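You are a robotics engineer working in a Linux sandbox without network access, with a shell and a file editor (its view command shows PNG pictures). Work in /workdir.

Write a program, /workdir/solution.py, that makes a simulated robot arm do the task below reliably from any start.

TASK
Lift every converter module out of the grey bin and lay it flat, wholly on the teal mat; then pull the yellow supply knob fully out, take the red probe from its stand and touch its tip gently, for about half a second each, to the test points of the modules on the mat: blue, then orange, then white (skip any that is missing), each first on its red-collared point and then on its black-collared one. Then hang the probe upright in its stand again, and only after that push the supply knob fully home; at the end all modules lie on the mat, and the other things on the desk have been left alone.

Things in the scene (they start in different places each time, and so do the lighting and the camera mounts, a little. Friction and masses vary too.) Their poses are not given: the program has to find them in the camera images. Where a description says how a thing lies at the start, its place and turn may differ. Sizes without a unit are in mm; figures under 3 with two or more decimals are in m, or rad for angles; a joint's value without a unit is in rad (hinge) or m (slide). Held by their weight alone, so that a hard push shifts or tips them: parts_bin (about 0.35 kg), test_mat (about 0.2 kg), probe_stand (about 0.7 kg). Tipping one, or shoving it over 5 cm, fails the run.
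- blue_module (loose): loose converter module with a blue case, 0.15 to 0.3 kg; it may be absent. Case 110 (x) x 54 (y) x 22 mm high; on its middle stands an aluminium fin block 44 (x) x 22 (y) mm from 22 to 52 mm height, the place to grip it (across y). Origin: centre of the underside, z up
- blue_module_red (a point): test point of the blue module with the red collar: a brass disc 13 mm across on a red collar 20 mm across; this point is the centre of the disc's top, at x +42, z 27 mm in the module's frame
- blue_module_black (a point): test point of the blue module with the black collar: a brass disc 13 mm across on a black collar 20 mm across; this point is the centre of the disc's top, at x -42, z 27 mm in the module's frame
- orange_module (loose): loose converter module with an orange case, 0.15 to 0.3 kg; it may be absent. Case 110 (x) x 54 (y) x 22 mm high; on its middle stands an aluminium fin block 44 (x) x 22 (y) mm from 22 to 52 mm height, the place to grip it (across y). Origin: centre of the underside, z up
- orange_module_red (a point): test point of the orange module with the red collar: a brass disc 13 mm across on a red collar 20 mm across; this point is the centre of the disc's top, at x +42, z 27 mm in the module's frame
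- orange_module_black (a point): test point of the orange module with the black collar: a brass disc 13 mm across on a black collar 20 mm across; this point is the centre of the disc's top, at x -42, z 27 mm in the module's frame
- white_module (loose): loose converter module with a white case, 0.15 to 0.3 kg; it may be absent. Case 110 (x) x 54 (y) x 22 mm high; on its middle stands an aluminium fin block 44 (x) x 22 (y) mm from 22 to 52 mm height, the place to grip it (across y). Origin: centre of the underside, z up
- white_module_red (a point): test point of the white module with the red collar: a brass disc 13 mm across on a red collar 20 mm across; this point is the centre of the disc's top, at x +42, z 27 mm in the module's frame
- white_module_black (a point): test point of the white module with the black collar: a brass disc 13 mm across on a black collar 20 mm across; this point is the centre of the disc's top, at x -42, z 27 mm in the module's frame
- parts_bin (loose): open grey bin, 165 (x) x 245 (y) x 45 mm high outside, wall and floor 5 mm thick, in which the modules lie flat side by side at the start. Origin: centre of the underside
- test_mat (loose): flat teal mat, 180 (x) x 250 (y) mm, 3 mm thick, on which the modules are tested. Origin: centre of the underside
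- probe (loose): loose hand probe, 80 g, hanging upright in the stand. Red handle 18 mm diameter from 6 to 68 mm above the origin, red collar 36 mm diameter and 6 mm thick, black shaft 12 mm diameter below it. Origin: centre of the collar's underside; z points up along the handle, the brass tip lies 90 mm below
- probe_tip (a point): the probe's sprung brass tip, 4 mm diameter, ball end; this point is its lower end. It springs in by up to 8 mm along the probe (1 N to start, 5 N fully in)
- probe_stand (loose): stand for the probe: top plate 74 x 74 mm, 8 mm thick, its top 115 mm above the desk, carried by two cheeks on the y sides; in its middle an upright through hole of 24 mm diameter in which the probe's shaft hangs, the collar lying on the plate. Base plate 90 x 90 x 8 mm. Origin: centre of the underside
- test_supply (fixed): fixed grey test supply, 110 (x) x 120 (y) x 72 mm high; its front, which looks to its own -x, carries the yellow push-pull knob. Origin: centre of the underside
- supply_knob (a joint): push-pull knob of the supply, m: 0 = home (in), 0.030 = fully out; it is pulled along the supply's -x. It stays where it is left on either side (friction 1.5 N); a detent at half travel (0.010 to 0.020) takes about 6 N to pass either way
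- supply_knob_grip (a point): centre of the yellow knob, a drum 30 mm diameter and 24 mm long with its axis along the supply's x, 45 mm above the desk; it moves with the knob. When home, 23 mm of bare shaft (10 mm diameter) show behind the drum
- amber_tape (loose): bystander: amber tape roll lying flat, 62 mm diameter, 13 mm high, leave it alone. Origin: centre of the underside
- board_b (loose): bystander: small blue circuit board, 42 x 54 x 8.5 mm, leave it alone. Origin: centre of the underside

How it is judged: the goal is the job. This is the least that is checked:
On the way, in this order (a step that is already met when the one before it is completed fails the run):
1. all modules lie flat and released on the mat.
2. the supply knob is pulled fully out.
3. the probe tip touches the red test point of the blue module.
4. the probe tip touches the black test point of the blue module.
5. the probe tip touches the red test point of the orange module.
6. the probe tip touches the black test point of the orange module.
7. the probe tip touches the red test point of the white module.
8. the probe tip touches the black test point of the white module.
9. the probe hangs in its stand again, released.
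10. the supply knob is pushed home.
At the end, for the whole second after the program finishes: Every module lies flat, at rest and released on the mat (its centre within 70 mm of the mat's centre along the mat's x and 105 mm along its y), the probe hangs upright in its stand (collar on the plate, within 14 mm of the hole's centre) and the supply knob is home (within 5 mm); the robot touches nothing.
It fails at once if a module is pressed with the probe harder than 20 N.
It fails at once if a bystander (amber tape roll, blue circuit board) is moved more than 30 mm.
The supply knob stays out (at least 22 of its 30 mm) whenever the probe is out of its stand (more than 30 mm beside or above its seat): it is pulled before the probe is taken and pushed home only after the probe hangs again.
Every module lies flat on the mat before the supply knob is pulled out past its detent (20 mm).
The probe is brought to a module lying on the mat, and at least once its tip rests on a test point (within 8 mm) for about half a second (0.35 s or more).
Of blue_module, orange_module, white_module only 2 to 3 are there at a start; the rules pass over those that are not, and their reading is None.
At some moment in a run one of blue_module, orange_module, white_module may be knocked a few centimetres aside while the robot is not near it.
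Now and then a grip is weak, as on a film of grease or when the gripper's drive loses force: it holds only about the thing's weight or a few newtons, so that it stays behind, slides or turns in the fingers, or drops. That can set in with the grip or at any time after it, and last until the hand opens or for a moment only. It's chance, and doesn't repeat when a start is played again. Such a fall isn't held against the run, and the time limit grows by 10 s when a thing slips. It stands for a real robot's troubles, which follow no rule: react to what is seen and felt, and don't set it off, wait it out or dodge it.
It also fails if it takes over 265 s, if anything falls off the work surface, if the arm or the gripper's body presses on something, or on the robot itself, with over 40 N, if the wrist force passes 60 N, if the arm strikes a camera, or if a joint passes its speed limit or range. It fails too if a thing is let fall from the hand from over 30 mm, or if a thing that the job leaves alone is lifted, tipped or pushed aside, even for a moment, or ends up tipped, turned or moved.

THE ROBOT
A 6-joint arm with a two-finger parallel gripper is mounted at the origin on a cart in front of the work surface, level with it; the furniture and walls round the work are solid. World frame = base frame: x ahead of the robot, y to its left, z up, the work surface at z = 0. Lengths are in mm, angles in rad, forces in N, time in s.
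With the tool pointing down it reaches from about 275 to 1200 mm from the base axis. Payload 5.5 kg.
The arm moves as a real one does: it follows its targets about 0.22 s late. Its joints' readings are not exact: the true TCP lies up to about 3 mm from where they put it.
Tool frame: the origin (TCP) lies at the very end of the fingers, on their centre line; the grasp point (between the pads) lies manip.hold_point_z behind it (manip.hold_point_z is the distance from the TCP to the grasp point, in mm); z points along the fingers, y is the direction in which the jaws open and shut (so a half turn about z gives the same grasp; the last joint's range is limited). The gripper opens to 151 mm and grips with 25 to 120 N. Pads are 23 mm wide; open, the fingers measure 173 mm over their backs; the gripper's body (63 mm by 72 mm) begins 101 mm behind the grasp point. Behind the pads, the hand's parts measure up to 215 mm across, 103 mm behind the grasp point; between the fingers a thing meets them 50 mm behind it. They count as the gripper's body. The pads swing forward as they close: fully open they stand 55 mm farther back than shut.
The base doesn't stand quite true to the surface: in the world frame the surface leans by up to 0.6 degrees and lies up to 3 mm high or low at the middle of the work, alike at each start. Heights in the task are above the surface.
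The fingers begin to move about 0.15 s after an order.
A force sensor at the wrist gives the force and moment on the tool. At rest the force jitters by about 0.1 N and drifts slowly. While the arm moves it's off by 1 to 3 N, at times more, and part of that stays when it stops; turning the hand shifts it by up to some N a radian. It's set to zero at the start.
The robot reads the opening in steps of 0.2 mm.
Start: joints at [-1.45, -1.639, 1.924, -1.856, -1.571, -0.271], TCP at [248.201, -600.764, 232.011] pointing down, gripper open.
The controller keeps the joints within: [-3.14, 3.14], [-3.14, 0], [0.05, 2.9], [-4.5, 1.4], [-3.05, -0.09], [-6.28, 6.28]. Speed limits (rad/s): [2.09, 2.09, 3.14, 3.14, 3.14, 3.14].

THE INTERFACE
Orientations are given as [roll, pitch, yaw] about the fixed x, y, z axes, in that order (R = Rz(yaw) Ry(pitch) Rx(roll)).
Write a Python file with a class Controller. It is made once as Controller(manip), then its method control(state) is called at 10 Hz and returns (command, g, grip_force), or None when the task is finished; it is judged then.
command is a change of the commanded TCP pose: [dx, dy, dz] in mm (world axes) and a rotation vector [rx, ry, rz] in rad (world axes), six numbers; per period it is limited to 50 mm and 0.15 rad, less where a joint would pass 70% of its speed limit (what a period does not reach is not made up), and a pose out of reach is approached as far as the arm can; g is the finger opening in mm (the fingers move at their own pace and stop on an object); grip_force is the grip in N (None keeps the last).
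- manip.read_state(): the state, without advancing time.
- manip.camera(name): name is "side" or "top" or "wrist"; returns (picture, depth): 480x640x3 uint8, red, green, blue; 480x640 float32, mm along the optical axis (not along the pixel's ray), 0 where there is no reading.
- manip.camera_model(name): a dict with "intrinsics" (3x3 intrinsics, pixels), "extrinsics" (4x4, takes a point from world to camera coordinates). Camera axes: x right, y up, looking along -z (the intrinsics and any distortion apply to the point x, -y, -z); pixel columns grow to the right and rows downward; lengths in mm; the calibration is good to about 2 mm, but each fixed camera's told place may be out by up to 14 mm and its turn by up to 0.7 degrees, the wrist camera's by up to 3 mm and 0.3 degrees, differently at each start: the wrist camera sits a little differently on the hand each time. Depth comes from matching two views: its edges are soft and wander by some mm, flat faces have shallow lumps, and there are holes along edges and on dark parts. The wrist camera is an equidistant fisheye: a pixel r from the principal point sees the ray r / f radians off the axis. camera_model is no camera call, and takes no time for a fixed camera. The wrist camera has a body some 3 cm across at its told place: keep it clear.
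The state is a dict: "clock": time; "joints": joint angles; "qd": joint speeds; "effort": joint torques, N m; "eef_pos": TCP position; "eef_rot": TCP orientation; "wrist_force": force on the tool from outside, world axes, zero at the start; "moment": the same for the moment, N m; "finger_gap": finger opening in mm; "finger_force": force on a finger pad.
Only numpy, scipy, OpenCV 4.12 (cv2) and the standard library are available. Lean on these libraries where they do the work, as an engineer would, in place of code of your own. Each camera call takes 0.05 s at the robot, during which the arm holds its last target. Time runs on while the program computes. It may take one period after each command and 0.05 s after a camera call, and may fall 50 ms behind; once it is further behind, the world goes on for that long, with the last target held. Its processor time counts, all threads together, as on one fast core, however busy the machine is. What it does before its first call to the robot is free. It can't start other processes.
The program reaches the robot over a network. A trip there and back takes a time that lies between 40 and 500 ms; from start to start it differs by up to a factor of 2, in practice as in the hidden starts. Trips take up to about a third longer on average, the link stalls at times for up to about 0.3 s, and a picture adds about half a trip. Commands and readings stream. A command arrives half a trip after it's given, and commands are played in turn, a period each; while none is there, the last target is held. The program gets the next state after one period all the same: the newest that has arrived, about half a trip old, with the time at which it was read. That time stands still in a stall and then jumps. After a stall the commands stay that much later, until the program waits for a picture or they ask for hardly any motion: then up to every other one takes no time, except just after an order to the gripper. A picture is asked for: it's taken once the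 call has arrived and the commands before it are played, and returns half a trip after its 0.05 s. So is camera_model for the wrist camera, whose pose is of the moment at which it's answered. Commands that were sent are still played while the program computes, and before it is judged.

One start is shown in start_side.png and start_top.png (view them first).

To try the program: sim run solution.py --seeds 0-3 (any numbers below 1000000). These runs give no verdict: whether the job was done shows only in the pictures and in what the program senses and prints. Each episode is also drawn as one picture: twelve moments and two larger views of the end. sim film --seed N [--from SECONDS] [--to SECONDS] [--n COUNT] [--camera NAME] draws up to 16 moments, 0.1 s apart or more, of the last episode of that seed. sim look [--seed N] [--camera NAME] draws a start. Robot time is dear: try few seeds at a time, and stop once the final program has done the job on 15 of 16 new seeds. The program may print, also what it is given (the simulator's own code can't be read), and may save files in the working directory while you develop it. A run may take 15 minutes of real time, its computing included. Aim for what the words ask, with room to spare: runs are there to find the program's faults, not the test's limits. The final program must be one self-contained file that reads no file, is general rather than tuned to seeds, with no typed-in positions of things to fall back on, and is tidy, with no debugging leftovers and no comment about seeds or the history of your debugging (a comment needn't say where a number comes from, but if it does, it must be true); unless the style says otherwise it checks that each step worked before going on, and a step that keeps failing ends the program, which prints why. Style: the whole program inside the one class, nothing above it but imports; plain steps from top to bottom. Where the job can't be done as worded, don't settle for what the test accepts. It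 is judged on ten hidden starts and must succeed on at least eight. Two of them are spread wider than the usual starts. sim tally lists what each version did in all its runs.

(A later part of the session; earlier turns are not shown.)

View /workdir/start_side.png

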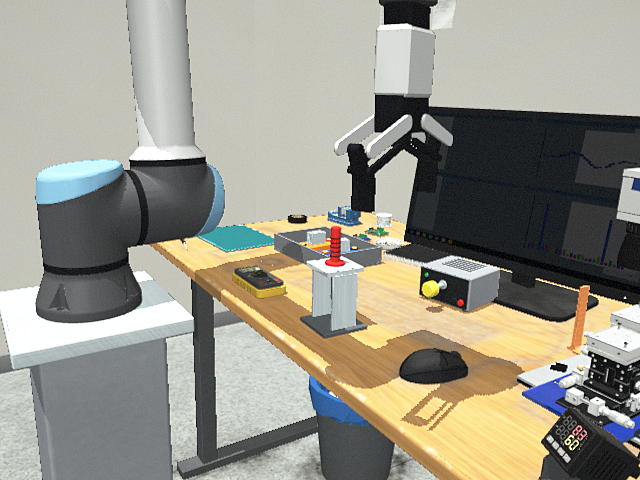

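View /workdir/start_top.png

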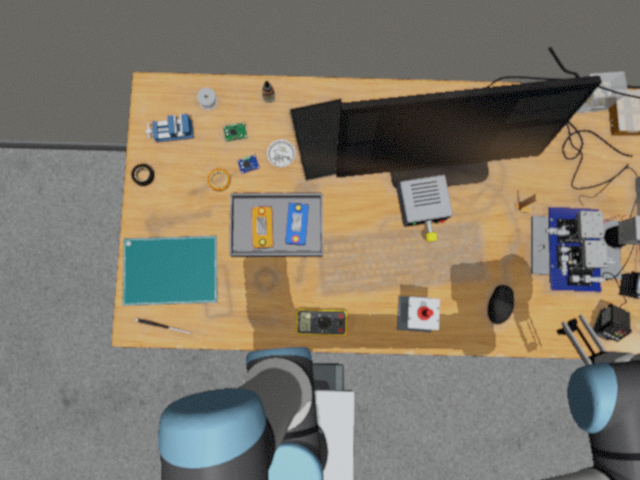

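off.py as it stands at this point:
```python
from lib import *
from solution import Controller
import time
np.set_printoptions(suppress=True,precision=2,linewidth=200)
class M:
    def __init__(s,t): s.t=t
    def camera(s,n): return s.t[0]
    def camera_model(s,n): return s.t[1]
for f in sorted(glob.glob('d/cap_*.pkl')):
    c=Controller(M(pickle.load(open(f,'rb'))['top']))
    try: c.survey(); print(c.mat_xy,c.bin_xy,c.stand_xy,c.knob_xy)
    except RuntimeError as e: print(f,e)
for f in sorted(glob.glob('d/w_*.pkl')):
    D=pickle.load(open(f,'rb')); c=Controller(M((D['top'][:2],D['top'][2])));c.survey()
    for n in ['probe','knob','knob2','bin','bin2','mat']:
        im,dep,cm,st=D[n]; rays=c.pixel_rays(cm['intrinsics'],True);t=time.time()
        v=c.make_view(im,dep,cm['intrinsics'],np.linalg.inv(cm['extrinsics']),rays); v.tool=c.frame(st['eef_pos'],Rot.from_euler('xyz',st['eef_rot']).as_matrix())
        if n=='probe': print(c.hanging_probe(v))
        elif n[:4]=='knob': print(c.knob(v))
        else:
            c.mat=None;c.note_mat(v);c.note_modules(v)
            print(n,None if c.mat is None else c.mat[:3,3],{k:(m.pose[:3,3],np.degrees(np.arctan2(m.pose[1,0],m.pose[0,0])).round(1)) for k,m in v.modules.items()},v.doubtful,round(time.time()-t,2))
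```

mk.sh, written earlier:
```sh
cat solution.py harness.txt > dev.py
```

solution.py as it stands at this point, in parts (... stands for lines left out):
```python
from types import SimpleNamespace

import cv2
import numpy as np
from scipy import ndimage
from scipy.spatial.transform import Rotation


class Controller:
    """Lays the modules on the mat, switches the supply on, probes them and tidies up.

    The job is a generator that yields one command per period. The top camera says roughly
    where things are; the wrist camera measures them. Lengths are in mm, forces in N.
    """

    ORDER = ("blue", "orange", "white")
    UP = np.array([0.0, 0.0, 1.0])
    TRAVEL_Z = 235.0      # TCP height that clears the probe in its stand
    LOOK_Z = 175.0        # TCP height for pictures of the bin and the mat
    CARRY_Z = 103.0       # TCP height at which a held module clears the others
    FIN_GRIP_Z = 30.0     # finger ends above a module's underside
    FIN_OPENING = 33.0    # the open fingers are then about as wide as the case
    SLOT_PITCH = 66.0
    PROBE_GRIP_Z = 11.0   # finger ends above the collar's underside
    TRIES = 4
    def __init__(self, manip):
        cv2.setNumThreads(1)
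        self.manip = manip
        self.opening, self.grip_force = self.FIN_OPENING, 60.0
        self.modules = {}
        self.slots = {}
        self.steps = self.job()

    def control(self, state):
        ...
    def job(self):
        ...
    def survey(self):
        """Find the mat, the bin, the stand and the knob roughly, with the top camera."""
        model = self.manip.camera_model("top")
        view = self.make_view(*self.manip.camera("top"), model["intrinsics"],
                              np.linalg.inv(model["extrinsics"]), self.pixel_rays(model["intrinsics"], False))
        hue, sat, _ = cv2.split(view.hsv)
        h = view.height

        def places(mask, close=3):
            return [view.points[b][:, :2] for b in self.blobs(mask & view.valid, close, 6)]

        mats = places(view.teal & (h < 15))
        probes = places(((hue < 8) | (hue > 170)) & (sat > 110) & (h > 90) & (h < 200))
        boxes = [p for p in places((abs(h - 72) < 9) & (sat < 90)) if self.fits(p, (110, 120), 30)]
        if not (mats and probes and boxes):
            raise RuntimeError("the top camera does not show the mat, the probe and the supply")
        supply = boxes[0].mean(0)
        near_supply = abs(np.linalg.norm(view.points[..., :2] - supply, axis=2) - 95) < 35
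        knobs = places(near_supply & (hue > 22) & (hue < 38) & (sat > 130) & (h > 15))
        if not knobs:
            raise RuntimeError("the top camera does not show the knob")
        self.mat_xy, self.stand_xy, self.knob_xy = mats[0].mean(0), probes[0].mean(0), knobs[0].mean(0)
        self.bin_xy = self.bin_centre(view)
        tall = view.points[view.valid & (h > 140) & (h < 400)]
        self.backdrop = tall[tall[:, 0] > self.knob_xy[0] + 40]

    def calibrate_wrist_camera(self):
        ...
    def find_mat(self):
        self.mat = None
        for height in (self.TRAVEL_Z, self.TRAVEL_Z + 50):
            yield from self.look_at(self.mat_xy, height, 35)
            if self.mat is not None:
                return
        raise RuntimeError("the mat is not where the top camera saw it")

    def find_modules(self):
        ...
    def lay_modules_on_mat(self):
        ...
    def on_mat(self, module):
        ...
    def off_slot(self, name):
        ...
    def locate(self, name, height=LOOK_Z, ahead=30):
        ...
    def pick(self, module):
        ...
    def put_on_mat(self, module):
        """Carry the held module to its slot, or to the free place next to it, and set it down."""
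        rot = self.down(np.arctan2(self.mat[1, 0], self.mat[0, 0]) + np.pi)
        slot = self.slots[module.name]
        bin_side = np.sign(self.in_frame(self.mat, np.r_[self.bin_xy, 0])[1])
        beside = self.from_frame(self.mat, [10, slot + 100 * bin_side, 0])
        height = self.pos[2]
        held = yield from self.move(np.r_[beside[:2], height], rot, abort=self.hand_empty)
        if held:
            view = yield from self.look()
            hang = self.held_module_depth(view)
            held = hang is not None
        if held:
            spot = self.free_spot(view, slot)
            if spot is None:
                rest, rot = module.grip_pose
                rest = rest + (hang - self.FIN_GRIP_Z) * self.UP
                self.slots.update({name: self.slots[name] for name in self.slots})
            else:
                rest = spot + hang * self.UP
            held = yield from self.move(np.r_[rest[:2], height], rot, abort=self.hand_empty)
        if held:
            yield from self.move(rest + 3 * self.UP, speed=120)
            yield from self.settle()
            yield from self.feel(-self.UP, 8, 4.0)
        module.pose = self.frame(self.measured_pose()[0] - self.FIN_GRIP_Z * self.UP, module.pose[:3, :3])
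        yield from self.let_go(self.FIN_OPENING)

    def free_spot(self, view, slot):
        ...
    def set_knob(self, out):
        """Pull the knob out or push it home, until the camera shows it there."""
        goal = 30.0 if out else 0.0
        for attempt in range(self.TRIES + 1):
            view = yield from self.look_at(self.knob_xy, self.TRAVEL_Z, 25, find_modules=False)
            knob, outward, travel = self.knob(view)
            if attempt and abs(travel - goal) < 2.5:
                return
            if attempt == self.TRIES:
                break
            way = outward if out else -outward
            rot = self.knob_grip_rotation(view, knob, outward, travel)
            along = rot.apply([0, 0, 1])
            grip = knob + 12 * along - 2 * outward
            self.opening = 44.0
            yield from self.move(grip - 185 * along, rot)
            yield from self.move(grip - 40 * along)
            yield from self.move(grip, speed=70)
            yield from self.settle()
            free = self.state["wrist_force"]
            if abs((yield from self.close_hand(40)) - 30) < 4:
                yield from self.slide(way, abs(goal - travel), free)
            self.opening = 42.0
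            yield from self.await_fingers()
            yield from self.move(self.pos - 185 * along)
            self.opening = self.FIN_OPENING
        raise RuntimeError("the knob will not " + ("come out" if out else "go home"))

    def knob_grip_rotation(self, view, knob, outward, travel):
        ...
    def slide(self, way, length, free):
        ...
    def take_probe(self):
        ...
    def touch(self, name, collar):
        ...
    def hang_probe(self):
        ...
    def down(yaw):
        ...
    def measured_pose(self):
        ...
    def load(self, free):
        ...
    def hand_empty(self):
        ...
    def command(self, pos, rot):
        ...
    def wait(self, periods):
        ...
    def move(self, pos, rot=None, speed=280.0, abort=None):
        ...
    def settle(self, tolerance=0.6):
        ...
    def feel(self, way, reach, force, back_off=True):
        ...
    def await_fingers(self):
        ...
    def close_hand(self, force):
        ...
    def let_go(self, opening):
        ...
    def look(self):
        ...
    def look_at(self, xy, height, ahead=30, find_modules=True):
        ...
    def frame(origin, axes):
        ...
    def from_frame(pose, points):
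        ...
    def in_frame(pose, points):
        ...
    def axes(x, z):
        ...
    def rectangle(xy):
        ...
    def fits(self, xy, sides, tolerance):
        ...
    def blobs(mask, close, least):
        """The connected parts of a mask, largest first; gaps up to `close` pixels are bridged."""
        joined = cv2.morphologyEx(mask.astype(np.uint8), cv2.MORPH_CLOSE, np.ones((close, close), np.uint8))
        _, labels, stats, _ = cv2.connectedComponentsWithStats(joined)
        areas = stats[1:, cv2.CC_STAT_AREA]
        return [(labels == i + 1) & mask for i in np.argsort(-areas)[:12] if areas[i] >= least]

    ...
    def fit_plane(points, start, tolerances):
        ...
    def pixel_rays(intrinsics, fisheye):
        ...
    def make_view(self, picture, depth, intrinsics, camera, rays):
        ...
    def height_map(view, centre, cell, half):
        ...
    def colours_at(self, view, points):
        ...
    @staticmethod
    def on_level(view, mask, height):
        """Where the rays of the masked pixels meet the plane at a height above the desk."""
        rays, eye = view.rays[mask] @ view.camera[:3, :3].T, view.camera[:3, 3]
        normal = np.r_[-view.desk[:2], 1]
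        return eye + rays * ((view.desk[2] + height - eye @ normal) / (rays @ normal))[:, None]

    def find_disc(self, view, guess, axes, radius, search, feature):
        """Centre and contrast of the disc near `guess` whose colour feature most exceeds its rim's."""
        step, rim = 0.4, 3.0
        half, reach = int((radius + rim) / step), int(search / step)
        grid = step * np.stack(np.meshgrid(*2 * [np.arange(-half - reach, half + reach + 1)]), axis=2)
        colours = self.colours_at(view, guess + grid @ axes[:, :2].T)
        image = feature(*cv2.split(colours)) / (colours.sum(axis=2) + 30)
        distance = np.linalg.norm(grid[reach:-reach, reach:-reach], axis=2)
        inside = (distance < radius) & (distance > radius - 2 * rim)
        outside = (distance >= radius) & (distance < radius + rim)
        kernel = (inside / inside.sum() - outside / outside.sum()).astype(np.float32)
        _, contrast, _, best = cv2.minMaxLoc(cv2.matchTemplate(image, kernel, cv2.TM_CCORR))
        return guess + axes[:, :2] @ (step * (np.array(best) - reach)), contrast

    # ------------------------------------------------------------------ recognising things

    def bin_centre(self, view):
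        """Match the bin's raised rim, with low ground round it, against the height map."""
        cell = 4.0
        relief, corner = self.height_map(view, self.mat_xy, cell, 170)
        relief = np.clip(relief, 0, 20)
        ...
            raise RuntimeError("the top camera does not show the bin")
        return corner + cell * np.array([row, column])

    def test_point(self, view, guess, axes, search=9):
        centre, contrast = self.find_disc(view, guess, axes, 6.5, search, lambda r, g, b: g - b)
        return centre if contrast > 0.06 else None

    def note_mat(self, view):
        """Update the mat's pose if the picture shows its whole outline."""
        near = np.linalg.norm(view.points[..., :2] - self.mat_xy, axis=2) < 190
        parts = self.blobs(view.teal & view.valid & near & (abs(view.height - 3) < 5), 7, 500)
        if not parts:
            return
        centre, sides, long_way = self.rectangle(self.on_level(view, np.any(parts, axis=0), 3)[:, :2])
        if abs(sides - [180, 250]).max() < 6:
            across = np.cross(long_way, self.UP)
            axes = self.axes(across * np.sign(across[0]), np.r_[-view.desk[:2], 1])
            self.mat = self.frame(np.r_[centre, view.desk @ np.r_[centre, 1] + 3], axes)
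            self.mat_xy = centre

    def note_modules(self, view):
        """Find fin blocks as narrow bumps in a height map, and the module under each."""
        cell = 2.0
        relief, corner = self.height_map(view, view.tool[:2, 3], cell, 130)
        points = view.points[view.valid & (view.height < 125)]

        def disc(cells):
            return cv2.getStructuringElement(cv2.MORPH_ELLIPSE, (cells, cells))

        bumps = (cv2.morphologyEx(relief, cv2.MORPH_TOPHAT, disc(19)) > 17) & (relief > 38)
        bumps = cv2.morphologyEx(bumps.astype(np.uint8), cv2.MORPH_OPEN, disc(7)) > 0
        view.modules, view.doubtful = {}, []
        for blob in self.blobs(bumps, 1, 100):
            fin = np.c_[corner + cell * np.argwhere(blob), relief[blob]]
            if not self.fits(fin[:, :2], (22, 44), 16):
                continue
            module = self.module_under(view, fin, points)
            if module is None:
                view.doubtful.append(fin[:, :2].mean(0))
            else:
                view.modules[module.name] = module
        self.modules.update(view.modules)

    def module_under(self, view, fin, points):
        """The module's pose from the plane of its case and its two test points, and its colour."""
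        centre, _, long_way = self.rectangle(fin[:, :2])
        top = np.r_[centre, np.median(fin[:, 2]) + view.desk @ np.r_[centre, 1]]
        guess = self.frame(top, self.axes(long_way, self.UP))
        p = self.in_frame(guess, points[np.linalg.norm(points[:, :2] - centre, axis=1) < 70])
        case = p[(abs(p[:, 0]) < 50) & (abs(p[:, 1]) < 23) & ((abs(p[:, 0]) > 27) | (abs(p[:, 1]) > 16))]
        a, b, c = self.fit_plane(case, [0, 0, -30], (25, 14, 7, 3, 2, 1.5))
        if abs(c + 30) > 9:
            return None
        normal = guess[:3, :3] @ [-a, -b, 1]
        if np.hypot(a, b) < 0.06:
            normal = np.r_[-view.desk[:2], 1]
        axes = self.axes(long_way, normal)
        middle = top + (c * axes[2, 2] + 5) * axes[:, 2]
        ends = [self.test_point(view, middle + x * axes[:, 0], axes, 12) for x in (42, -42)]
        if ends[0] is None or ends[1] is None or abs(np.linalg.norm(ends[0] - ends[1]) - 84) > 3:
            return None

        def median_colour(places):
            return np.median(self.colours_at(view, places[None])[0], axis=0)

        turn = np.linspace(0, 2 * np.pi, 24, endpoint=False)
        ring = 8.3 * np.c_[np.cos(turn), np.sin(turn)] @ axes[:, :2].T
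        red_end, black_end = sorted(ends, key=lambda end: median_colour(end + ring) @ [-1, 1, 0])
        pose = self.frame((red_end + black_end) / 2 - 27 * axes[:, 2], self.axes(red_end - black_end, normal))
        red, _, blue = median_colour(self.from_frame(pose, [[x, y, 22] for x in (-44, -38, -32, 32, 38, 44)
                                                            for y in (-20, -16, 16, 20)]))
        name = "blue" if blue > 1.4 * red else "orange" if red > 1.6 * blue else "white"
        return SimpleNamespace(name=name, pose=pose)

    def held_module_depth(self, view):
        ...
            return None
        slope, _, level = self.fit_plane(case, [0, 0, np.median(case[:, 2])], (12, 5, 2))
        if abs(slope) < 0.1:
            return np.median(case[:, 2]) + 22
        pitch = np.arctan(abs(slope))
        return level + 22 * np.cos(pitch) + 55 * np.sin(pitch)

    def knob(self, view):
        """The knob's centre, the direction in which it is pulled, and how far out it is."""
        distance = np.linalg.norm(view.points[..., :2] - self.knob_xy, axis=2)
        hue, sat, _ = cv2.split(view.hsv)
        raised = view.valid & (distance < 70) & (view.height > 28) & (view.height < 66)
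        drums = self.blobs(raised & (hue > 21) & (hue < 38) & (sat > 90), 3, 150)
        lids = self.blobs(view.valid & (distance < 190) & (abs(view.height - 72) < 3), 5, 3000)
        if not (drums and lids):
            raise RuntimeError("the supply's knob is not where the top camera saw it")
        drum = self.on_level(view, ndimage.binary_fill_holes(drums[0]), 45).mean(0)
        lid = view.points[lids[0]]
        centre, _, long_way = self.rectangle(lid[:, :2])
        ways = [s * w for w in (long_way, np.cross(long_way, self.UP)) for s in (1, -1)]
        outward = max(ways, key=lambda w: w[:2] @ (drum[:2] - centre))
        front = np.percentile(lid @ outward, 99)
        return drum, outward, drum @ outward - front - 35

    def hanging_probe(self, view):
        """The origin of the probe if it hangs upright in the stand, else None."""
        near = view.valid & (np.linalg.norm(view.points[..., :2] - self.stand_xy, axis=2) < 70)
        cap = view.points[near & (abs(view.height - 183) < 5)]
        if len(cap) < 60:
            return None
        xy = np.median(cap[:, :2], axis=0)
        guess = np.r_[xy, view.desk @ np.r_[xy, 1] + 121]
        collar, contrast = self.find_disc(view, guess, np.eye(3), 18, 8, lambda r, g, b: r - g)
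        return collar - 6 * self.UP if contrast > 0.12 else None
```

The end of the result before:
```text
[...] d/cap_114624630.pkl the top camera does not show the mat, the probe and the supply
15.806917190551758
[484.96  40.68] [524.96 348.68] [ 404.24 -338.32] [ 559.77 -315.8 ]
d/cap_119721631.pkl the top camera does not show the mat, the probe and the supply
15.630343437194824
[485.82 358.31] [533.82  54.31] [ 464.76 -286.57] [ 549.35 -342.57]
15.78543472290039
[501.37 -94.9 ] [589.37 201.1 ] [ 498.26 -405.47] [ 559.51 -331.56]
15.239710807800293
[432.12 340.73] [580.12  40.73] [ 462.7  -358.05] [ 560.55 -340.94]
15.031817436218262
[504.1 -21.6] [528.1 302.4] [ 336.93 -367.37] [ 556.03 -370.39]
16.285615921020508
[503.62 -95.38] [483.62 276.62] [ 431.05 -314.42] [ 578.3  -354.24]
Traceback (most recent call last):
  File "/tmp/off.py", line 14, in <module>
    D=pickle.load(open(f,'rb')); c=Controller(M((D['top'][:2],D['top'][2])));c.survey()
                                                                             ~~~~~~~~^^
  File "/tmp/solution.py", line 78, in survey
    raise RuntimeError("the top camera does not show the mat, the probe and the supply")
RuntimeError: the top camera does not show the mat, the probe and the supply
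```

```bash
cd /workdir; python3 - <<'E'
s=open('solution.py').read()
old=s[s.index("        boxes = [p for"):s.index("        self.mat_xy, self.stand_xy, self.knob_xy =")]
s=s.replace(old,'''        lid = view.points[view.valid & (abs(h - 72) < 8) & (sat < 90)][:, :2]
        knobs = [p for p in places((hue > 22) & (hue < 38) & (sat > 130) & (h > 18) & (h < 70))
                 if np.ptp(p, axis=0).max() < 55]
        knobs.sort(key=lambda p: -np.sum(abs(np.linalg.norm(lid - p.mean(0), axis=1) - 80) < 40))
        if not (mats and probes and knobs):
            raise RuntimeError("the top camera does not show the mat, the probe and the knob")
''')
s=s.replace('''        def places(mask, close=3):
            return [view.points[b][:, :2] for b in self.blobs(mask & view.valid, close, 6)]''','''        def places(mask):
            return [view.points[b][:, :2] for b in self.blobs(mask & view.valid, 3, 6)]''')
open('solution.py','w').write(s)
E
python3 off.py
```

```text
[540.72 -52.86] [560.72 275.14] [ 431.2  -388.08] [ 586.76 -338.9 ]
[525.55 321.6 ] [561.55 -18.4 ] [ 423.25 -354.05] [ 571.59 -328.75]
[436.32 210.36] [ 536.32 -121.64] [ 360.52 -259.85] [ 576.38 -377.09]
[543.08 319.24] [595.08  19.24] [ 394.34 -370.16] [ 586.66 -342.26]
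[465.59 323.46] [513.59   3.46] [ 420.74 -356.7 ] [ 567.29 -341.54]
[549.1  -82.52] [457.1  213.48] [ 305.27 -393.89] [ 547.06 -376.82]
[496.   -90.08] [444.   261.92] [ 362.74 -351.31] [ 573.53 -366.66]
[516.01 319.63] [520.01 -16.37] [ 318.39 -351.69] [ 568.27 -334.33]
[511.77 231.51] [ 515.77 -164.49] [ 330.78 -292.22] [ 555.94 -373.03]
[544.49 297.62] [584.49 -42.38] [ 480.83 -357.82] [ 590.61 -323.24]
[ 490.17 -117.53] [450.17 238.47] [ 310.61 -342.62] [ 567.11 -321.69]
[484.96  40.68] [524.96 348.68] [ 404.24 -338.32] [ 559.92 -315.8 ]
[435.08 198.22] [ 495.08 -121.78] [ 497.69 -384.24] [ 580.13 -316.26]
[485.82 358.31] [533.82  54.31] [ 464.76 -286.57] [ 549.58 -342.24]
[501.37 -94.9 ] [589.37 201.1 ] [ 498.26 -405.47] [ 559.4  -331.11]
[432.12 340.73] [580.12  40.73] [ 462.7  -358.05] [ 560.45 -341.01]
[504.1 -21.6] [528.1 302.4] [ 336.93 -367.37] [ 556.03 -370.39]
[503.62 -95.38] [483.62 276.62] [ 431.05 -314.42] [ 578.3  -354.24]
[ 422.9  -405.97  121.1 ]
(array([ 576.6 , -349.96,   49.93]), array([-1.  ,  0.06,  0.  ]), np.float64(6.960463264378404))
(array([ 576.92, -353.29,   49.22]), array([-0.95,  0.31,  0.  ]), np.float64(-1.3069429401280104))
bin None {'white': (array([556.4 , 184.84,  10.76]), np.float64(6.3)), 'blue': (array([526.37, 342.46,  12.  ]), np.float64(12.4))} [array([825.74, 374.45])] 0.09
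bin2 None {'white': (array([556.86, 184.46,  10.  ]), np.float64(6.2)), 'blue': (array([526.12, 342.85,  11.12]), np.float64(13.0)), 'orange': (array([535.4 , 265.75,  10.66]), np.float64(3.9))} [array([684.64, 353.57]), array([681.35, 198.94])] 0.11
mat [530.46 -62.08   8.91] {'white': (array([559.97, 181.26,  13.1 ]), np.float64(6.6))} [array([ 695.78, -143.67]), array([704.88,  36.2 ]), array([ 728.66, -292.16])] 0.11
[ 472.32 -383.    115.78]
(array([ 570.26, -361.53,   44.91]), array([-0.99,  0.16, -0.  ]), np.float64(7.094455262523297))
(array([ 569.84, -361.75,   45.06]), array([-0.93,  0.37,  0.  ]), np.float64(-1.7955518990128212))
bin [446.02 323.31   5.15] {'orange': (array([584.49, -57.99,   5.95]), np.float64(-12.2)), 'blue': (array([592.07,  90.48,   5.76]), np.float64(-1.6))} [array([756.4 , 122.34]), array([847.76, 129.83]), array([775.29, -79.42])] 0.13
bin2 None {'orange': (array([584.48, -58.02,   5.85]), np.float64(-12.0)), 'blue': (array([592.06,  90.68,   5.9 ]), np.float64(-1.9))} [array([703.86, 106.42]), array([ 761.17, -106.8 ]), array([574.72,  21.8 ])] 0.13
mat [442.78 321.82   4.97] {} [] 0.05
[ 438.5  -310.34  120.69]
(array([ 585.78, -345.27,   49.15]), array([-1.  ,  0.02, -0.  ]), np.float64(6.650677486040877))
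(array([ 585.71, -344.36,   49.2 ]), array([-1.  ,  0.04,  0.  ]), np.float64(6.048556572556095))
bin None {'white': (array([497.33, 209.31,  10.91]), np.float64(9.7)), 'orange': (array([461.79, 359.2 ,  11.68]), np.float64(15.7))} [array([661.51, 377.69])] 0.11
bin2 None {'white': (array([497.43, 208.95,  10.68]), np.float64(9.7)), 'orange': (array([461.52, 358.81,  11.51]), np.float64(15.8))} [array([636.33, 136.65]), array([706.99, 112.23]), array([609.87, 188.8 ]), array([483.36, 279.03])] 0.16
mat [508.81 -84.75   8.62] {} [array([692.8 ,  -9.57]), array([ 684.38, -253.09])] 0.11
```

```bash
cd /workdir; cat > off2.py <<'E'
exec(open('off.py').read().split('for f in')[0])
o=[]
for f in sorted(glob.glob('d/w_*.pkl')):
    D=pickle.load(open(f,'rb')); c=Controller(M((D['top'][:2],D['top'][2])));c.survey()
    im,dep,cm,st=D['bin2']; rays=c.pixel_rays(cm['intrinsics'],True)
    v=c.make_view(im,dep,cm['intrinsics'],np.linalg.inv(cm['extrinsics']),rays); v.tool=c.frame(st['eef_pos'],Rot.from_euler('xyz',st['eef_rot']).as_matrix())
    fd=c.find_disc
    def f2(view,g,*a):
        r=fd(view,g,*a); print('   ',g,r[0]-g,round(r[1],3)); return r
    c.find_disc=f2
    c.note_modules(v)
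    a=im[20:280,100:500,::-1]; k=D['knob'][0][80:340,100:500,::-1]
    o.append(np.hstack([a,k]))
cv2.imwrite('m.png',cv2.resize(np.vstack(o),None,fx=1.8,fy=1.8,interpolation=cv2.INTER_CUBIC))
E
python3 off2.py
```

View /workdir/m.png

```text
    [599.57 187.7   36.69] [-0.93  1.1   0.01] 0.122
    [516.15 177.88  37.29] [-0.63  1.94  0.02] 0.135
    [655.27 382.93  60.79] [ 9.62 -7.35 -0.12] 0.027
    [714.66 323.54  59.99] [-13.01   1.7    0.11] 0.008
    [566.98 352.45  37.86] [ 0.49 -0.29 -0.01] 0.143
    [485.49 332.08  38.39] [-0.29  1.16  0.01] 0.162
    [652.81 231.89  83.36] [-5.19 11.86  5.7 ] 0.052
    [725.05 189.53  89.91] [-5.05 10.36  4.72] 0.063
    [495.01 263.2   37.96] [-0.8 -0.4  0. ] 0.119
    [579.01 263.2   37.3 ] [-2.    5.2   0.04] 0.109
    [544.92 -52.03  33.15] [-1.13  2.65  0.01] 0.115
    [627.48 -67.51  32.51] [-1.89  0.76  0.02] 0.103
    [550.27  90.84  33.21] [0.  1.2 0. ] 0.176
    [634.26  90.84  32.59] [ 0.  -1.6 -0. ] 0.158
    [ 804.92 -103.05   97.47] [12.22 -0.68 -0.09] 0.012
    [ 721.77 -114.93   98.07] [-6.05  2.77  0.05] 0.011
    [540.72  48.75  33.43] [ 5.2   9.6  -0.02] 0.048
    [607.92  -1.65  32.85] [ 3.68 12.24 -0.01] 0.004
    [540.82 215.85  37.5 ] [-2.04 -0.    0.01] 0.111
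    [458.46 199.37  37.83] [-2.12  2.43  0.02] 0.123
    [596.33 151.41  84.86] [-10.83  -6.24   0.02] 0.018
    [675.15 122.37  84.34] [-15.27  -6.74   0.04] 0.031
    [502.28 368.53  38.36] [-0.35  1.56  0.01] 0.11
    [420.29 350.31  38.68] [ 1.08 -3.04 -0.02] 0.12
    [740.55 128.6   98.81] [9.58 1.89 7.08] 0.011
    [678.65 110.23  45.08] [ -1.48  -9.99 -13.64] 0.015
    [513.47 307.71  37.75] [  1.13 -15.84  -0.08] 0.107
    [454.08 248.31  37.76] [-8.77 -5.37  0.02] 0.051
```

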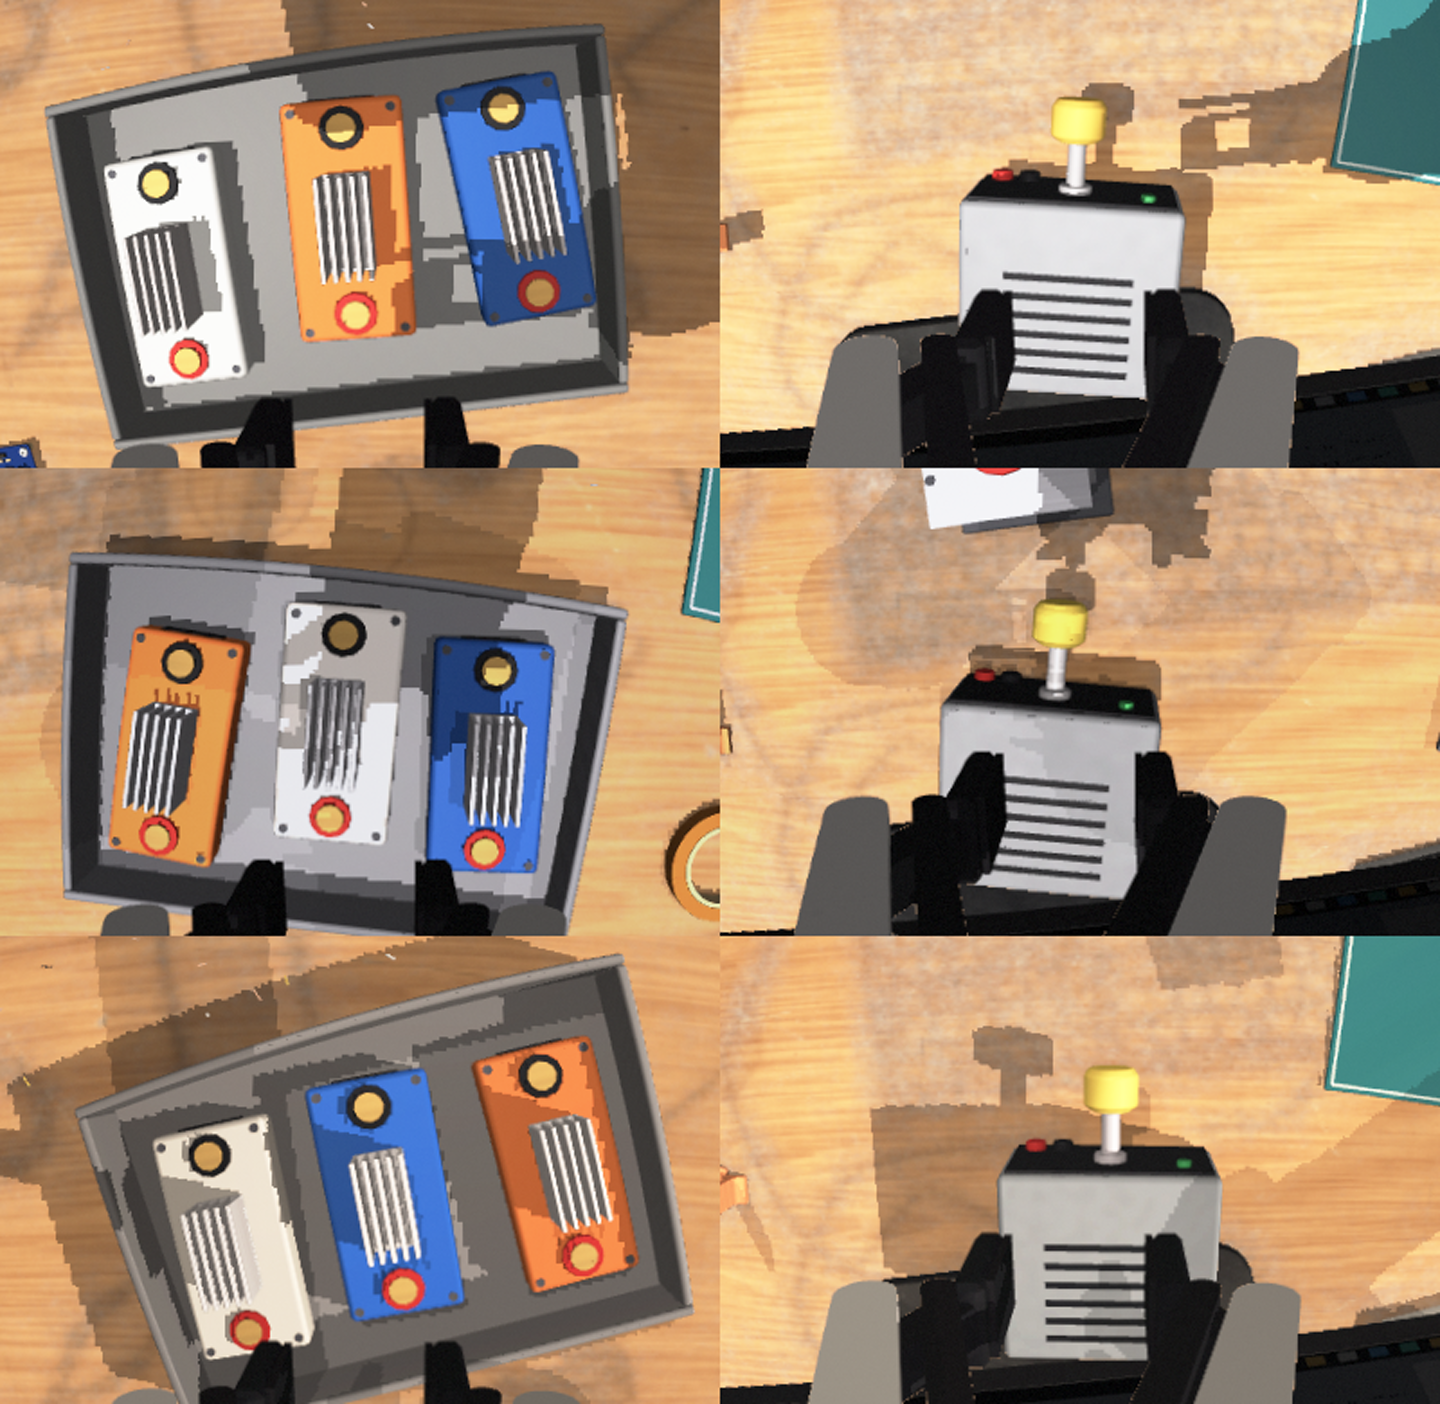

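```bash
cd /workdir; python3 - <<'E'
s=open('solution.py').read()
def cut(a,b,new):
    global s
    i=s.index(a); j=s.index(b,i); s=s[:i]+new+s[j:]
cut("    def find_disc(","    # ------------------------------------------------------------------ recognising",'''    def disc_contrast(self, view, middle, axes, radius, search, feature):
        """For each place in a plane, by how much a disc there exceeds its rim in a colour feature."""
        step, rim = 0.5, 3.0
        half, reach = int((radius + rim) / step), int(search / step)
        grid = step * np.stack(np.meshgrid(*2 * [np.arange(-half - reach, half + reach + 1)]), axis=2)
        places = middle + grid @ axes[:, :2].T
        colours = self.colours_at(view, places)
        image = colours @ np.float32(feature) / (colours.sum(axis=2) + 30)
        distance = np.linalg.norm(grid[reach:-reach, reach:-reach], axis=2)
        inside = (distance < radius) & (distance > radius - 2 * rim)
        outside = (distance >= radius) & (distance < radius + rim)
        kernel = (inside / inside.sum() - outside / outside.sum()).astype(np.float32)
        return places[half:-half, half:-half], cv2.matchTemplate(image, kernel, cv2.TM_CCORR)

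    def find_disc(self, view, guess, axes, radius, search, feature, least):
        places, contrast = self.disc_contrast(view, guess, axes, radius, search, feature)
        best = np.unravel_index(contrast.argmax(), contrast.shape)
        return places[best] if contrast[best] > least else None

''')
cut("        centre, contrast = self.find_disc(view, guess, axes, 6.5","    def note_mat",'''        return self.find_disc(view, guess, axes, 6.5, search, self.BRASS, 0.06)

''')
s=s.replace('''        collar, contrast = self.find_disc(view, guess, np.eye(3), 18, 8, lambda r, g, b: r - g)
        return collar - 6 * self.UP if contrast > 0.12 else None''','''        collar = self.find_disc(view, guess, np.eye(3), 18, 8, self.RED, 0.12)
        return None if collar is None else collar - 6 * self.UP''')
s=s.replace('''    TRAVEL_Z =''','''    BRASS, RED = (0, 1, -1), (1, -1, 0)   # weights of red, green and blue that bring a colour out
    TRAVEL_Z =''')
s=s.replace("key=lambda end: median_colour(end + ring) @ [-1, 1, 0])","key=lambda end: -median_colour(end + ring) @ self.RED)")
cut("        bumps = (cv2.morph","        p = self.in_frame(guess",'''        relief = cv2.morphologyEx(relief, cv2.MORPH_CLOSE, disc(5))
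        ground = cv2.morphologyEx(relief, cv2.MORPH_OPEN, disc(19))
        bumps = ((relief - ground > 14) & (relief > 36)).astype(np.uint8)
        view.modules, view.doubtful = {}, []
        for blob in self.blobs(cv2.morphologyEx(bumps, cv2.MORPH_OPEN, disc(7)) > 0, 1, 80):
            fin = corner + cell * np.argwhere(blob)
            case_height = np.median(ground[blob])
            if case_height < 15 or not self.fits(fin, (22, 44), 20):
                continue
            module = self.module_under(view, fin.mean(0), case_height, points)
            if module is None:
                view.doubtful.append(fin.mean(0))
            else:
                view.modules[module.name] = module
        self.modules.update(view.modules)

    def module_under(self, view, centre, case_height, points):
        """The module's pose from its two test points and the plane of its case, and its colour."""
        top = np.r_[centre, case_height + view.desk @ np.r_[centre, 1]]
        places, contrast = self.disc_contrast(view, top + 5 * self.UP, np.eye(3), 6.5, 55, self.BRASS)
        pairs = np.minimum(contrast, ndimage.maximum_filter(contrast, 41)[::-1, ::-1])
        pairs[abs(np.linalg.norm(places[..., :2] - centre, axis=2) - 41) > 11] = 0
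        long_way = places[np.unravel_index(pairs.argmax(), pairs.shape)] - top
        guess = self.frame(top, self.axes(long_way, self.UP))
''')
s=s.replace('''self.fit_plane(case, [0, 0, -30], (25, 14, 7, 3, 2, 1.5))
        if abs(c + 30) > 9:
            return None
''','''self.fit_plane(case, [0, 0, 0], (22, 14, 7, 3, 2, 1.5))
''')
s=s.replace("middle = top + (c * axes[2, 2] + 5) * axes[:, 2]","middle = top + c * self.UP + 5 * axes[:, 2]")
s=s.replace("self.test_point(view, middle + x * axes[:, 0], axes, 12)","self.test_point(view, middle + x * axes[:, 0], axes, 15)")
cut("        hue, sat, _ = cv2.split(view.hsv)\n        raised","    def hanging_probe",'''        hue, sat, value = cv2.split(view.hsv)
        raised = view.valid & (distance < 70) & (view.height > 28) & (view.height < 66)
        drums = self.blobs(raised & (hue > 21) & (hue < 38) & (sat > 90), 3, 150)
        lids = self.blobs(view.valid & (distance < 170) & (abs(view.height - 72) < 3), 5, 2000)
        if not (drums and lids):
            raise RuntimeError("the supply's knob is not where the top camera saw it")
        drum = self.on_level(view, ndimage.binary_fill_holes(drums[0]), 45).mean(0)

        # The axis is square to the edge between the light lid and the black front.
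        light = (view.picture.max(axis=2) > 0.3 * np.median(value[lids[0]])) & (sat < 90)
        lid = self.on_level(view, light & ndimage.binary_dilation(lids[0], iterations=4), 72)
        outward = drum - lid.mean(0)
        for _ in range(3):
            axes = self.axes(outward, self.UP)
            x, y, _ = ((lid - drum) @ axes).T
            strips = [abs(y - at) < 2 for at in np.r_[-48:-12:4, 16:52:4]]
            edge = np.array([(y[s][x[s].argmax()], x[s].max()) for s in strips if s.any()])
            slope, front = stats.theilslopes(edge[:, 1], edge[:, 0], method="joint")[:2]
            outward = axes @ [1, -slope, 0] / np.hypot(1, slope)
        return drum, outward, -front - 35

''')
s=s.replace("from scipy import ndimage","from scipy import ndimage, stats").replace("_, labels, stats, _ =","_, labels, sizes, _ =").replace("areas = stats[1:","areas = sizes[1:")
open('solution.py','w').write(s)
E
python3 off.py | tail -n +19
```

```text
[ 422.6  -405.87  121.1 ]
(array([ 576.6 , -349.96,   49.93]), array([-1.  ,  0.07,  0.  ]), np.float64(4.1571717692056325))
(array([ 576.92, -353.29,   49.22]), array([-1.  , -0.06,  0.  ]), np.float64(37.02235688822287))
bin None {'white': (array([556.51, 184.62,  10.73]), np.float64(6.3)), 'orange': (array([535.18, 266.26,  11.24]), np.float64(3.8)), 'blue': (array([526.09, 342.67,  11.98]), np.float64(12.3))} [array([826.9 , 374.38]), array([811.66,  85.38])] 0.24
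bin2 None {'white': (array([556.61, 184.39,  10.  ]), np.float64(6.3)), 'blue': (array([526.32, 342.77,  11.12]), np.float64(12.6)), 'orange': (array([535.24, 265.8 ,  10.69]), np.float64(3.7))} [array([688.43, 355.68])] 0.16
mat [530.46 -62.08   8.91] {'white': (array([559.91, 181.37,  12.96]), np.float64(6.6))} [] 0.1
[ 472.12 -382.6   115.78]
(array([ 570.26, -361.53,   44.91]), array([-0.99,  0.1 ,  0.  ]), np.float64(6.893335313261147))
(array([ 569.84, -361.75,   45.06]), array([-0.96, -0.27,  0.  ]), np.float64(13.459886837272535))
bin [446.02 323.31   5.15] {'orange': (array([584.45, -58.  ,   5.94]), np.float64(-12.3)), 'white': (array([575.11,  20.42,   5.99]), np.float64(-5.3)), 'blue': (array([592.3 ,  90.62,   5.76]), np.float64(-1.7))} [array([756.29, 122.43]), array([774.6 , -80.75]), array([849.8 , 130.17])] 0.22
bin2 None {'orange': (array([584.6 , -57.88,   5.83]), np.float64(-12.3)), 'white': (array([575.11,  20.46,   6.04]), np.float64(-5.4)), 'blue': (array([592.09,  90.97,   5.88]), np.float64(-2.1))} [array([705.13, 109.15]), array([ 761.42, -106.73]), array([646.49, -60.  ])] 0.3
mat [442.78 321.82   4.97] {} [array([660.19, 139.31])] 0.1
[ 438.5  -310.14  120.69]
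(array([ 585.78, -345.27,   49.15]), array([-1.  ,  0.01,  0.  ]), np.float64(4.665704294462749))
(array([ 585.71, -344.36,   49.2 ]), array([-1.  , -0.01,  0.  ]), np.float64(3.5077334254085883))
bin None {'white': (array([497.47, 209.37,  10.91]), np.float64(9.9)), 'orange': (array([461.71, 359.13,  11.67]), np.float64(16.1)), 'blue': (array([478.72, 281.24,  11.08]), np.float64(8.8))} [array([728.3 , 388.96]), array([764.21,  66.72])] 0.13
bin2 None {'white': (array([497.29, 209.03,  10.65]), np.float64(9.4)), 'orange': (array([461.38, 358.89,  11.51]), np.float64(15.7)), 'blue': (array([478.83, 280.52,  10.98]), np.float64(10.1))} [array([557.31, 181.31])] 0.14
mat [508.81 -84.75   8.62] {} [array([ 689.38, -252.09])] 0.12
```

```bash
cd /workdir; cat > off2.py <<'E'
exec(open('off.py').read().split('for f in')[0])
o=[]
for f in sorted(glob.glob('d/w_*.pkl')):
    D=pickle.load(open(f,'rb')); c=Controller(M((D['top'][:2],D['top'][2])));c.survey()
    im,dep,cm,st=D['knob']; rays=c.pixel_rays(cm['intrinsics'],True)
    v=c.make_view(im,dep,cm['intrinsics'],np.linalg.inv(cm['extrinsics']),rays)
    d,out,tr=c.knob(v); ax=c.axes(out,c.UP)
    g=np.stack(np.mgrid[30:-110:-.3,-75:75:.3],2)
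    a=c.colours_at(v,d+[0,0,27]+g@ax[:,:2].T).astype(np.uint8)[...,::-1].copy()
    for x in (0,-35,-35-tr): a[int((30-x)/.3),::4]=(0,0,255)
    a[::4,250]=(0,0,255)
    o.append(a)
cv2.imwrite('m.png',np.hstack(o))
E
python3 off2.py
```

View /workdir/m.png

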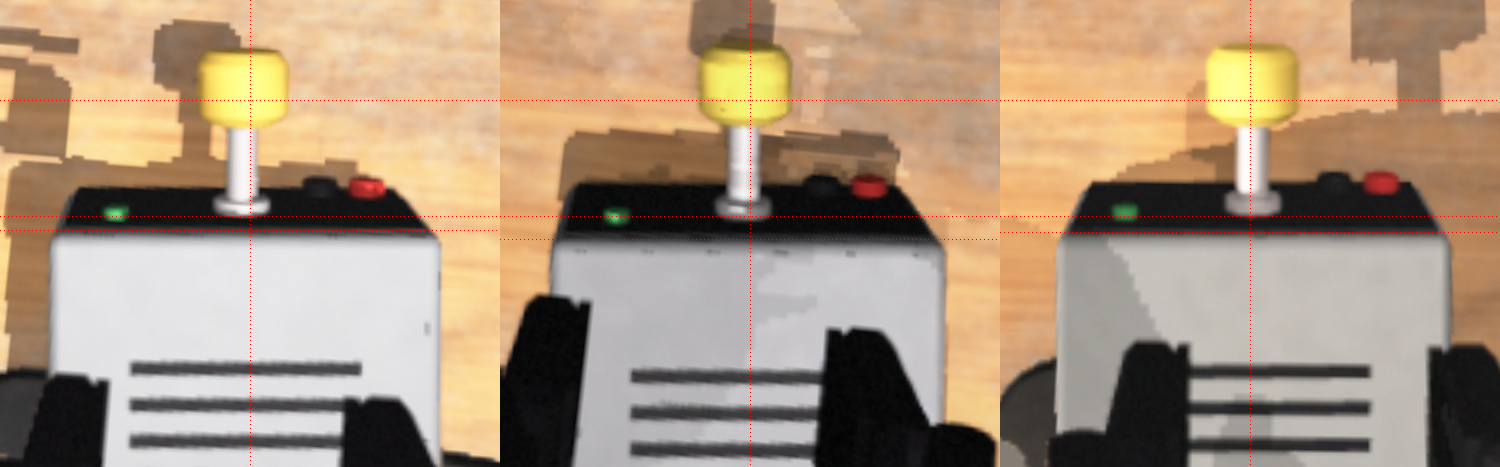

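```bash
cd /workdir; cat > ed.py <<'E'
s=open('solution.py').read()
def cut(a,b,new):
    global s
    i=s.index(a); j=s.index(b,i); s=s[:i]+new+s[j:]
def rep(a,b):
    global s
    assert s.count(a)==1,(s.count(a),a)
    s=s.replace(a,b)
def save(): open('solution.py','w').write(s)
E
python3 - <<'E'
exec(open('ed.py').read())
cut("    def knob(self, view)","    def hanging_probe",'''    def knob_centre(self, view):
        near = view.valid & (np.linalg.norm(view.points[..., :2] - self.knob_xy, axis=2) < 80)
        hue, sat, _ = cv2.split(view.hsv)
        drums = self.blobs(near & (abs(view.height - 47) < 19) & (hue > 21) & (hue < 38) & (sat > 90), 3, 150)
        if not drums:
            raise RuntimeError("the knob is not where the top camera saw it")
        return self.on_level(view, ndimage.binary_fill_holes(drums[0]), 45).mean(0)

    def knob_axis(self, view, knob):
        """The way out for the knob, seen at home: square to the edge of the supply's light lid."""
        near = view.valid & (np.linalg.norm(view.points - knob, axis=2) < 110)
        lids = self.blobs(near & (abs(view.height - 72) < 3), 5, 1000)
        if not lids:
            raise RuntimeError("there is no supply behind the knob")
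        x, y, _ = knob - view.points[lids[0]].mean(0)
        patch = np.stack(np.mgrid[-55:-28:0.5, -46:47:1.0, 27:28], axis=3)[:, :, 0]

        def sharpness(angle):
            places = knob + patch @ Rotation.from_euler("z", angle).as_matrix().T
            return np.sum(np.diff(self.colours_at(view, places).mean(axis=(1, 2))) ** 2)

        angle = max(np.arctan2(y, x) + np.arange(-0.4, 0.4, 0.005), key=sharpness)
        return np.array([np.cos(angle), np.sin(angle), 0.0])

''')
rep('''            knob, outward, travel = self.knob(view)
''','''            knob = self.knob_centre(view)
            if self.knob_home is None:
                self.knob_home, self.knob_outward = knob, self.knob_axis(view, knob)
            outward = self.knob_outward
            travel = (knob - self.knob_home) @ outward
''')
rep("        self.slots = {}\n","        self.slots = {}\n        self.mat = self.knob_home = None\n")
rep("        self.mat = None\n","")
rep("                self.slots.update({name: self.slots[name] for name in self.slots})\n","")
save()
E
sed -i 's/d,out,tr=c.knob(v)/d=c.knob_centre(v);out=c.knob_axis(v,d);tr=5;print(out)/' off2.py; python3 off2.py; sh mk.sh; sim run dev.py --seeds 21
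```

```text
[-1.    0.07  0.  ]
[-1.   0.1  0. ]
[-1.    0.02  0.  ]
seed 21: stopped at 180.73 s: the program stopped with an error, or used up its computing time (180.73 s, 0.28 s of it while the program computed)
  peaks (forces smoothed over 0.04 s; joint_speed as a share of its limit): {'wrist_N': 26.85, 'joint_speed': 0.37}
  printed:
    Traceback (most recent call last):
      File "/workdir/dev.py", line 756, in control
        pickle.dump((s.L,s.V),open('d/run_%d.pkl'%s.id,'wb'))
        ~~~~~~~~~~~^^^^^^^^^^^^^^^^^^^^^^^^^^^^^^^^^^^^^^^^^^
    OSError: [Errno 27] File too large
    id 18443
    Done at 181 s
seed 21 drawn, picture: /workdir/pics/film_22_21.png
1 run
```

View /workdir/pics/film_22_21.png

```bash
cd /workdir; ls -la d/run*; df -h . | tail -1; rm d/run*; python3 - <<'E'
s=open('harness.txt').read()
s=s.replace("depth=depth.astype(np.float32)","depth=(depth*10).clip(0,65000).astype(np.uint16)")
s=s.replace("            pickle.dump((s.L,s.V),open('d/run_%d.pkl'%s.id,'wb'))","""            pickle.dump(s.L,open('d/run_%d.pkl'%s.id,'wb'))
            for i,v in enumerate(s.V): pickle.dump(v,open('d/v_%d_%03d.pkl'%(s.id,i),'wb'))""")
open('harness.txt','w').write(s)
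E
sh mk.sh; sim run dev.py --seeds 14,24
```

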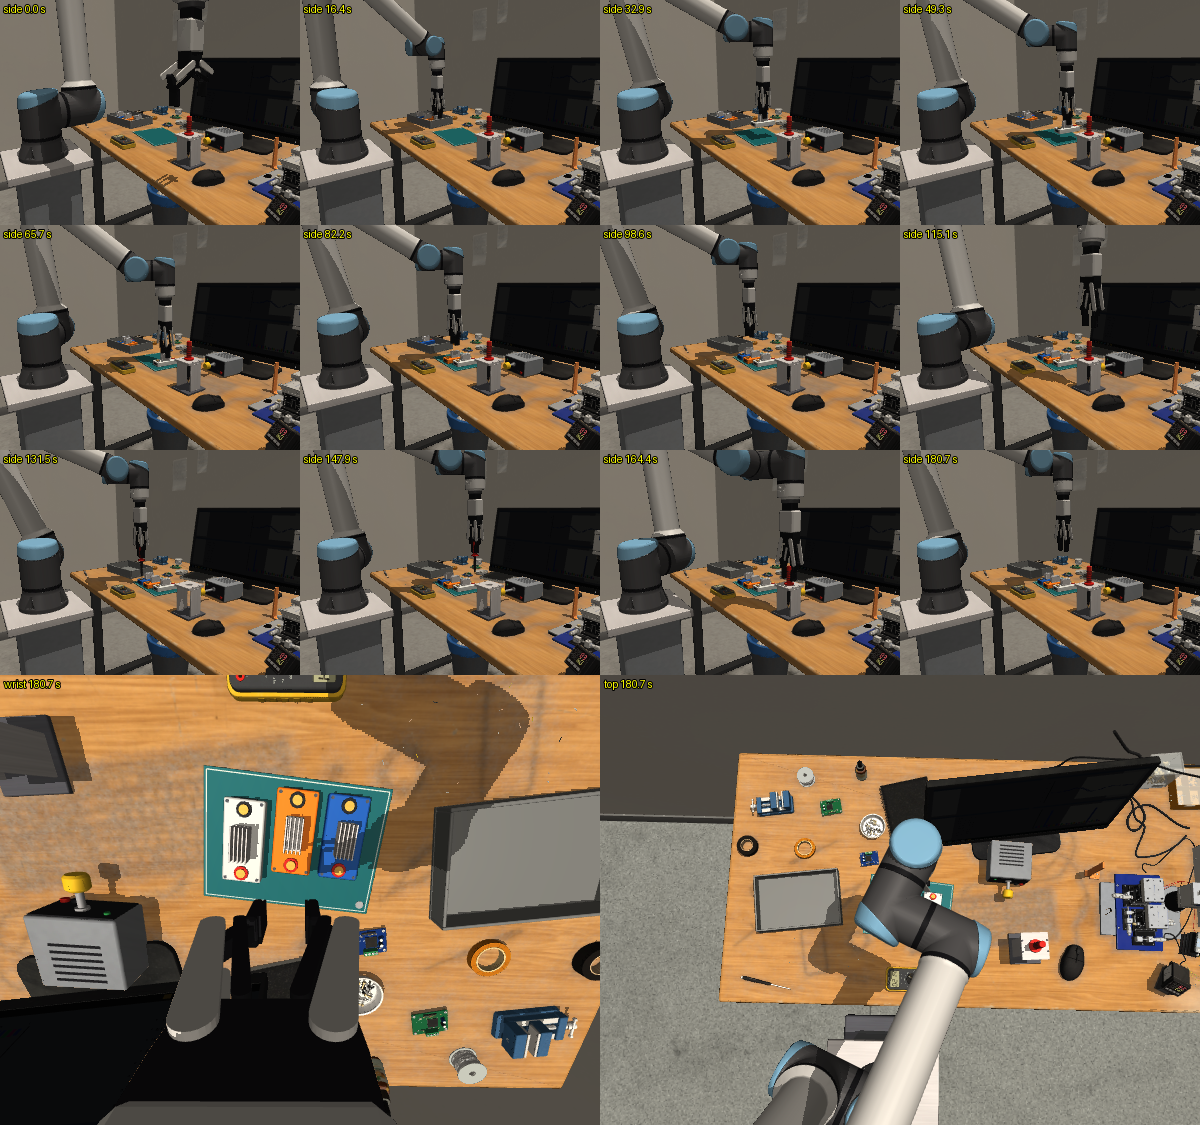

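```text
-rw-r--r-- 1 agent agent 67108864 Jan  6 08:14 d/run_18443.pkl
/dev/vda        252G  2.6G   79G   4% /
seed 14: ran (83.66 s, 0.19 s of it while the program computed)
  peaks (forces smoothed over 0.04 s; joint_speed as a share of its limit): {'wrist_N': 19.84, 'joint_speed': 0.48}
  printed:
    id 21631
    Stopped at 82 s: the red point of the blue module could not be touched
seed 24: ran (150.3 s, 0.46 s of it while the program computed)
  peaks (forces smoothed over 0.04 s; joint_speed as a share of its limit): {'wrist_N': 15.12, 'joint_speed': 0.37}
  printed:
    id 53106
    Done at 149 s
seed 14 drawn, picture: /workdir/pics/film_24_14.png
seed 24 drawn, picture: /workdir/pics/film_24_24.png
2 run
```

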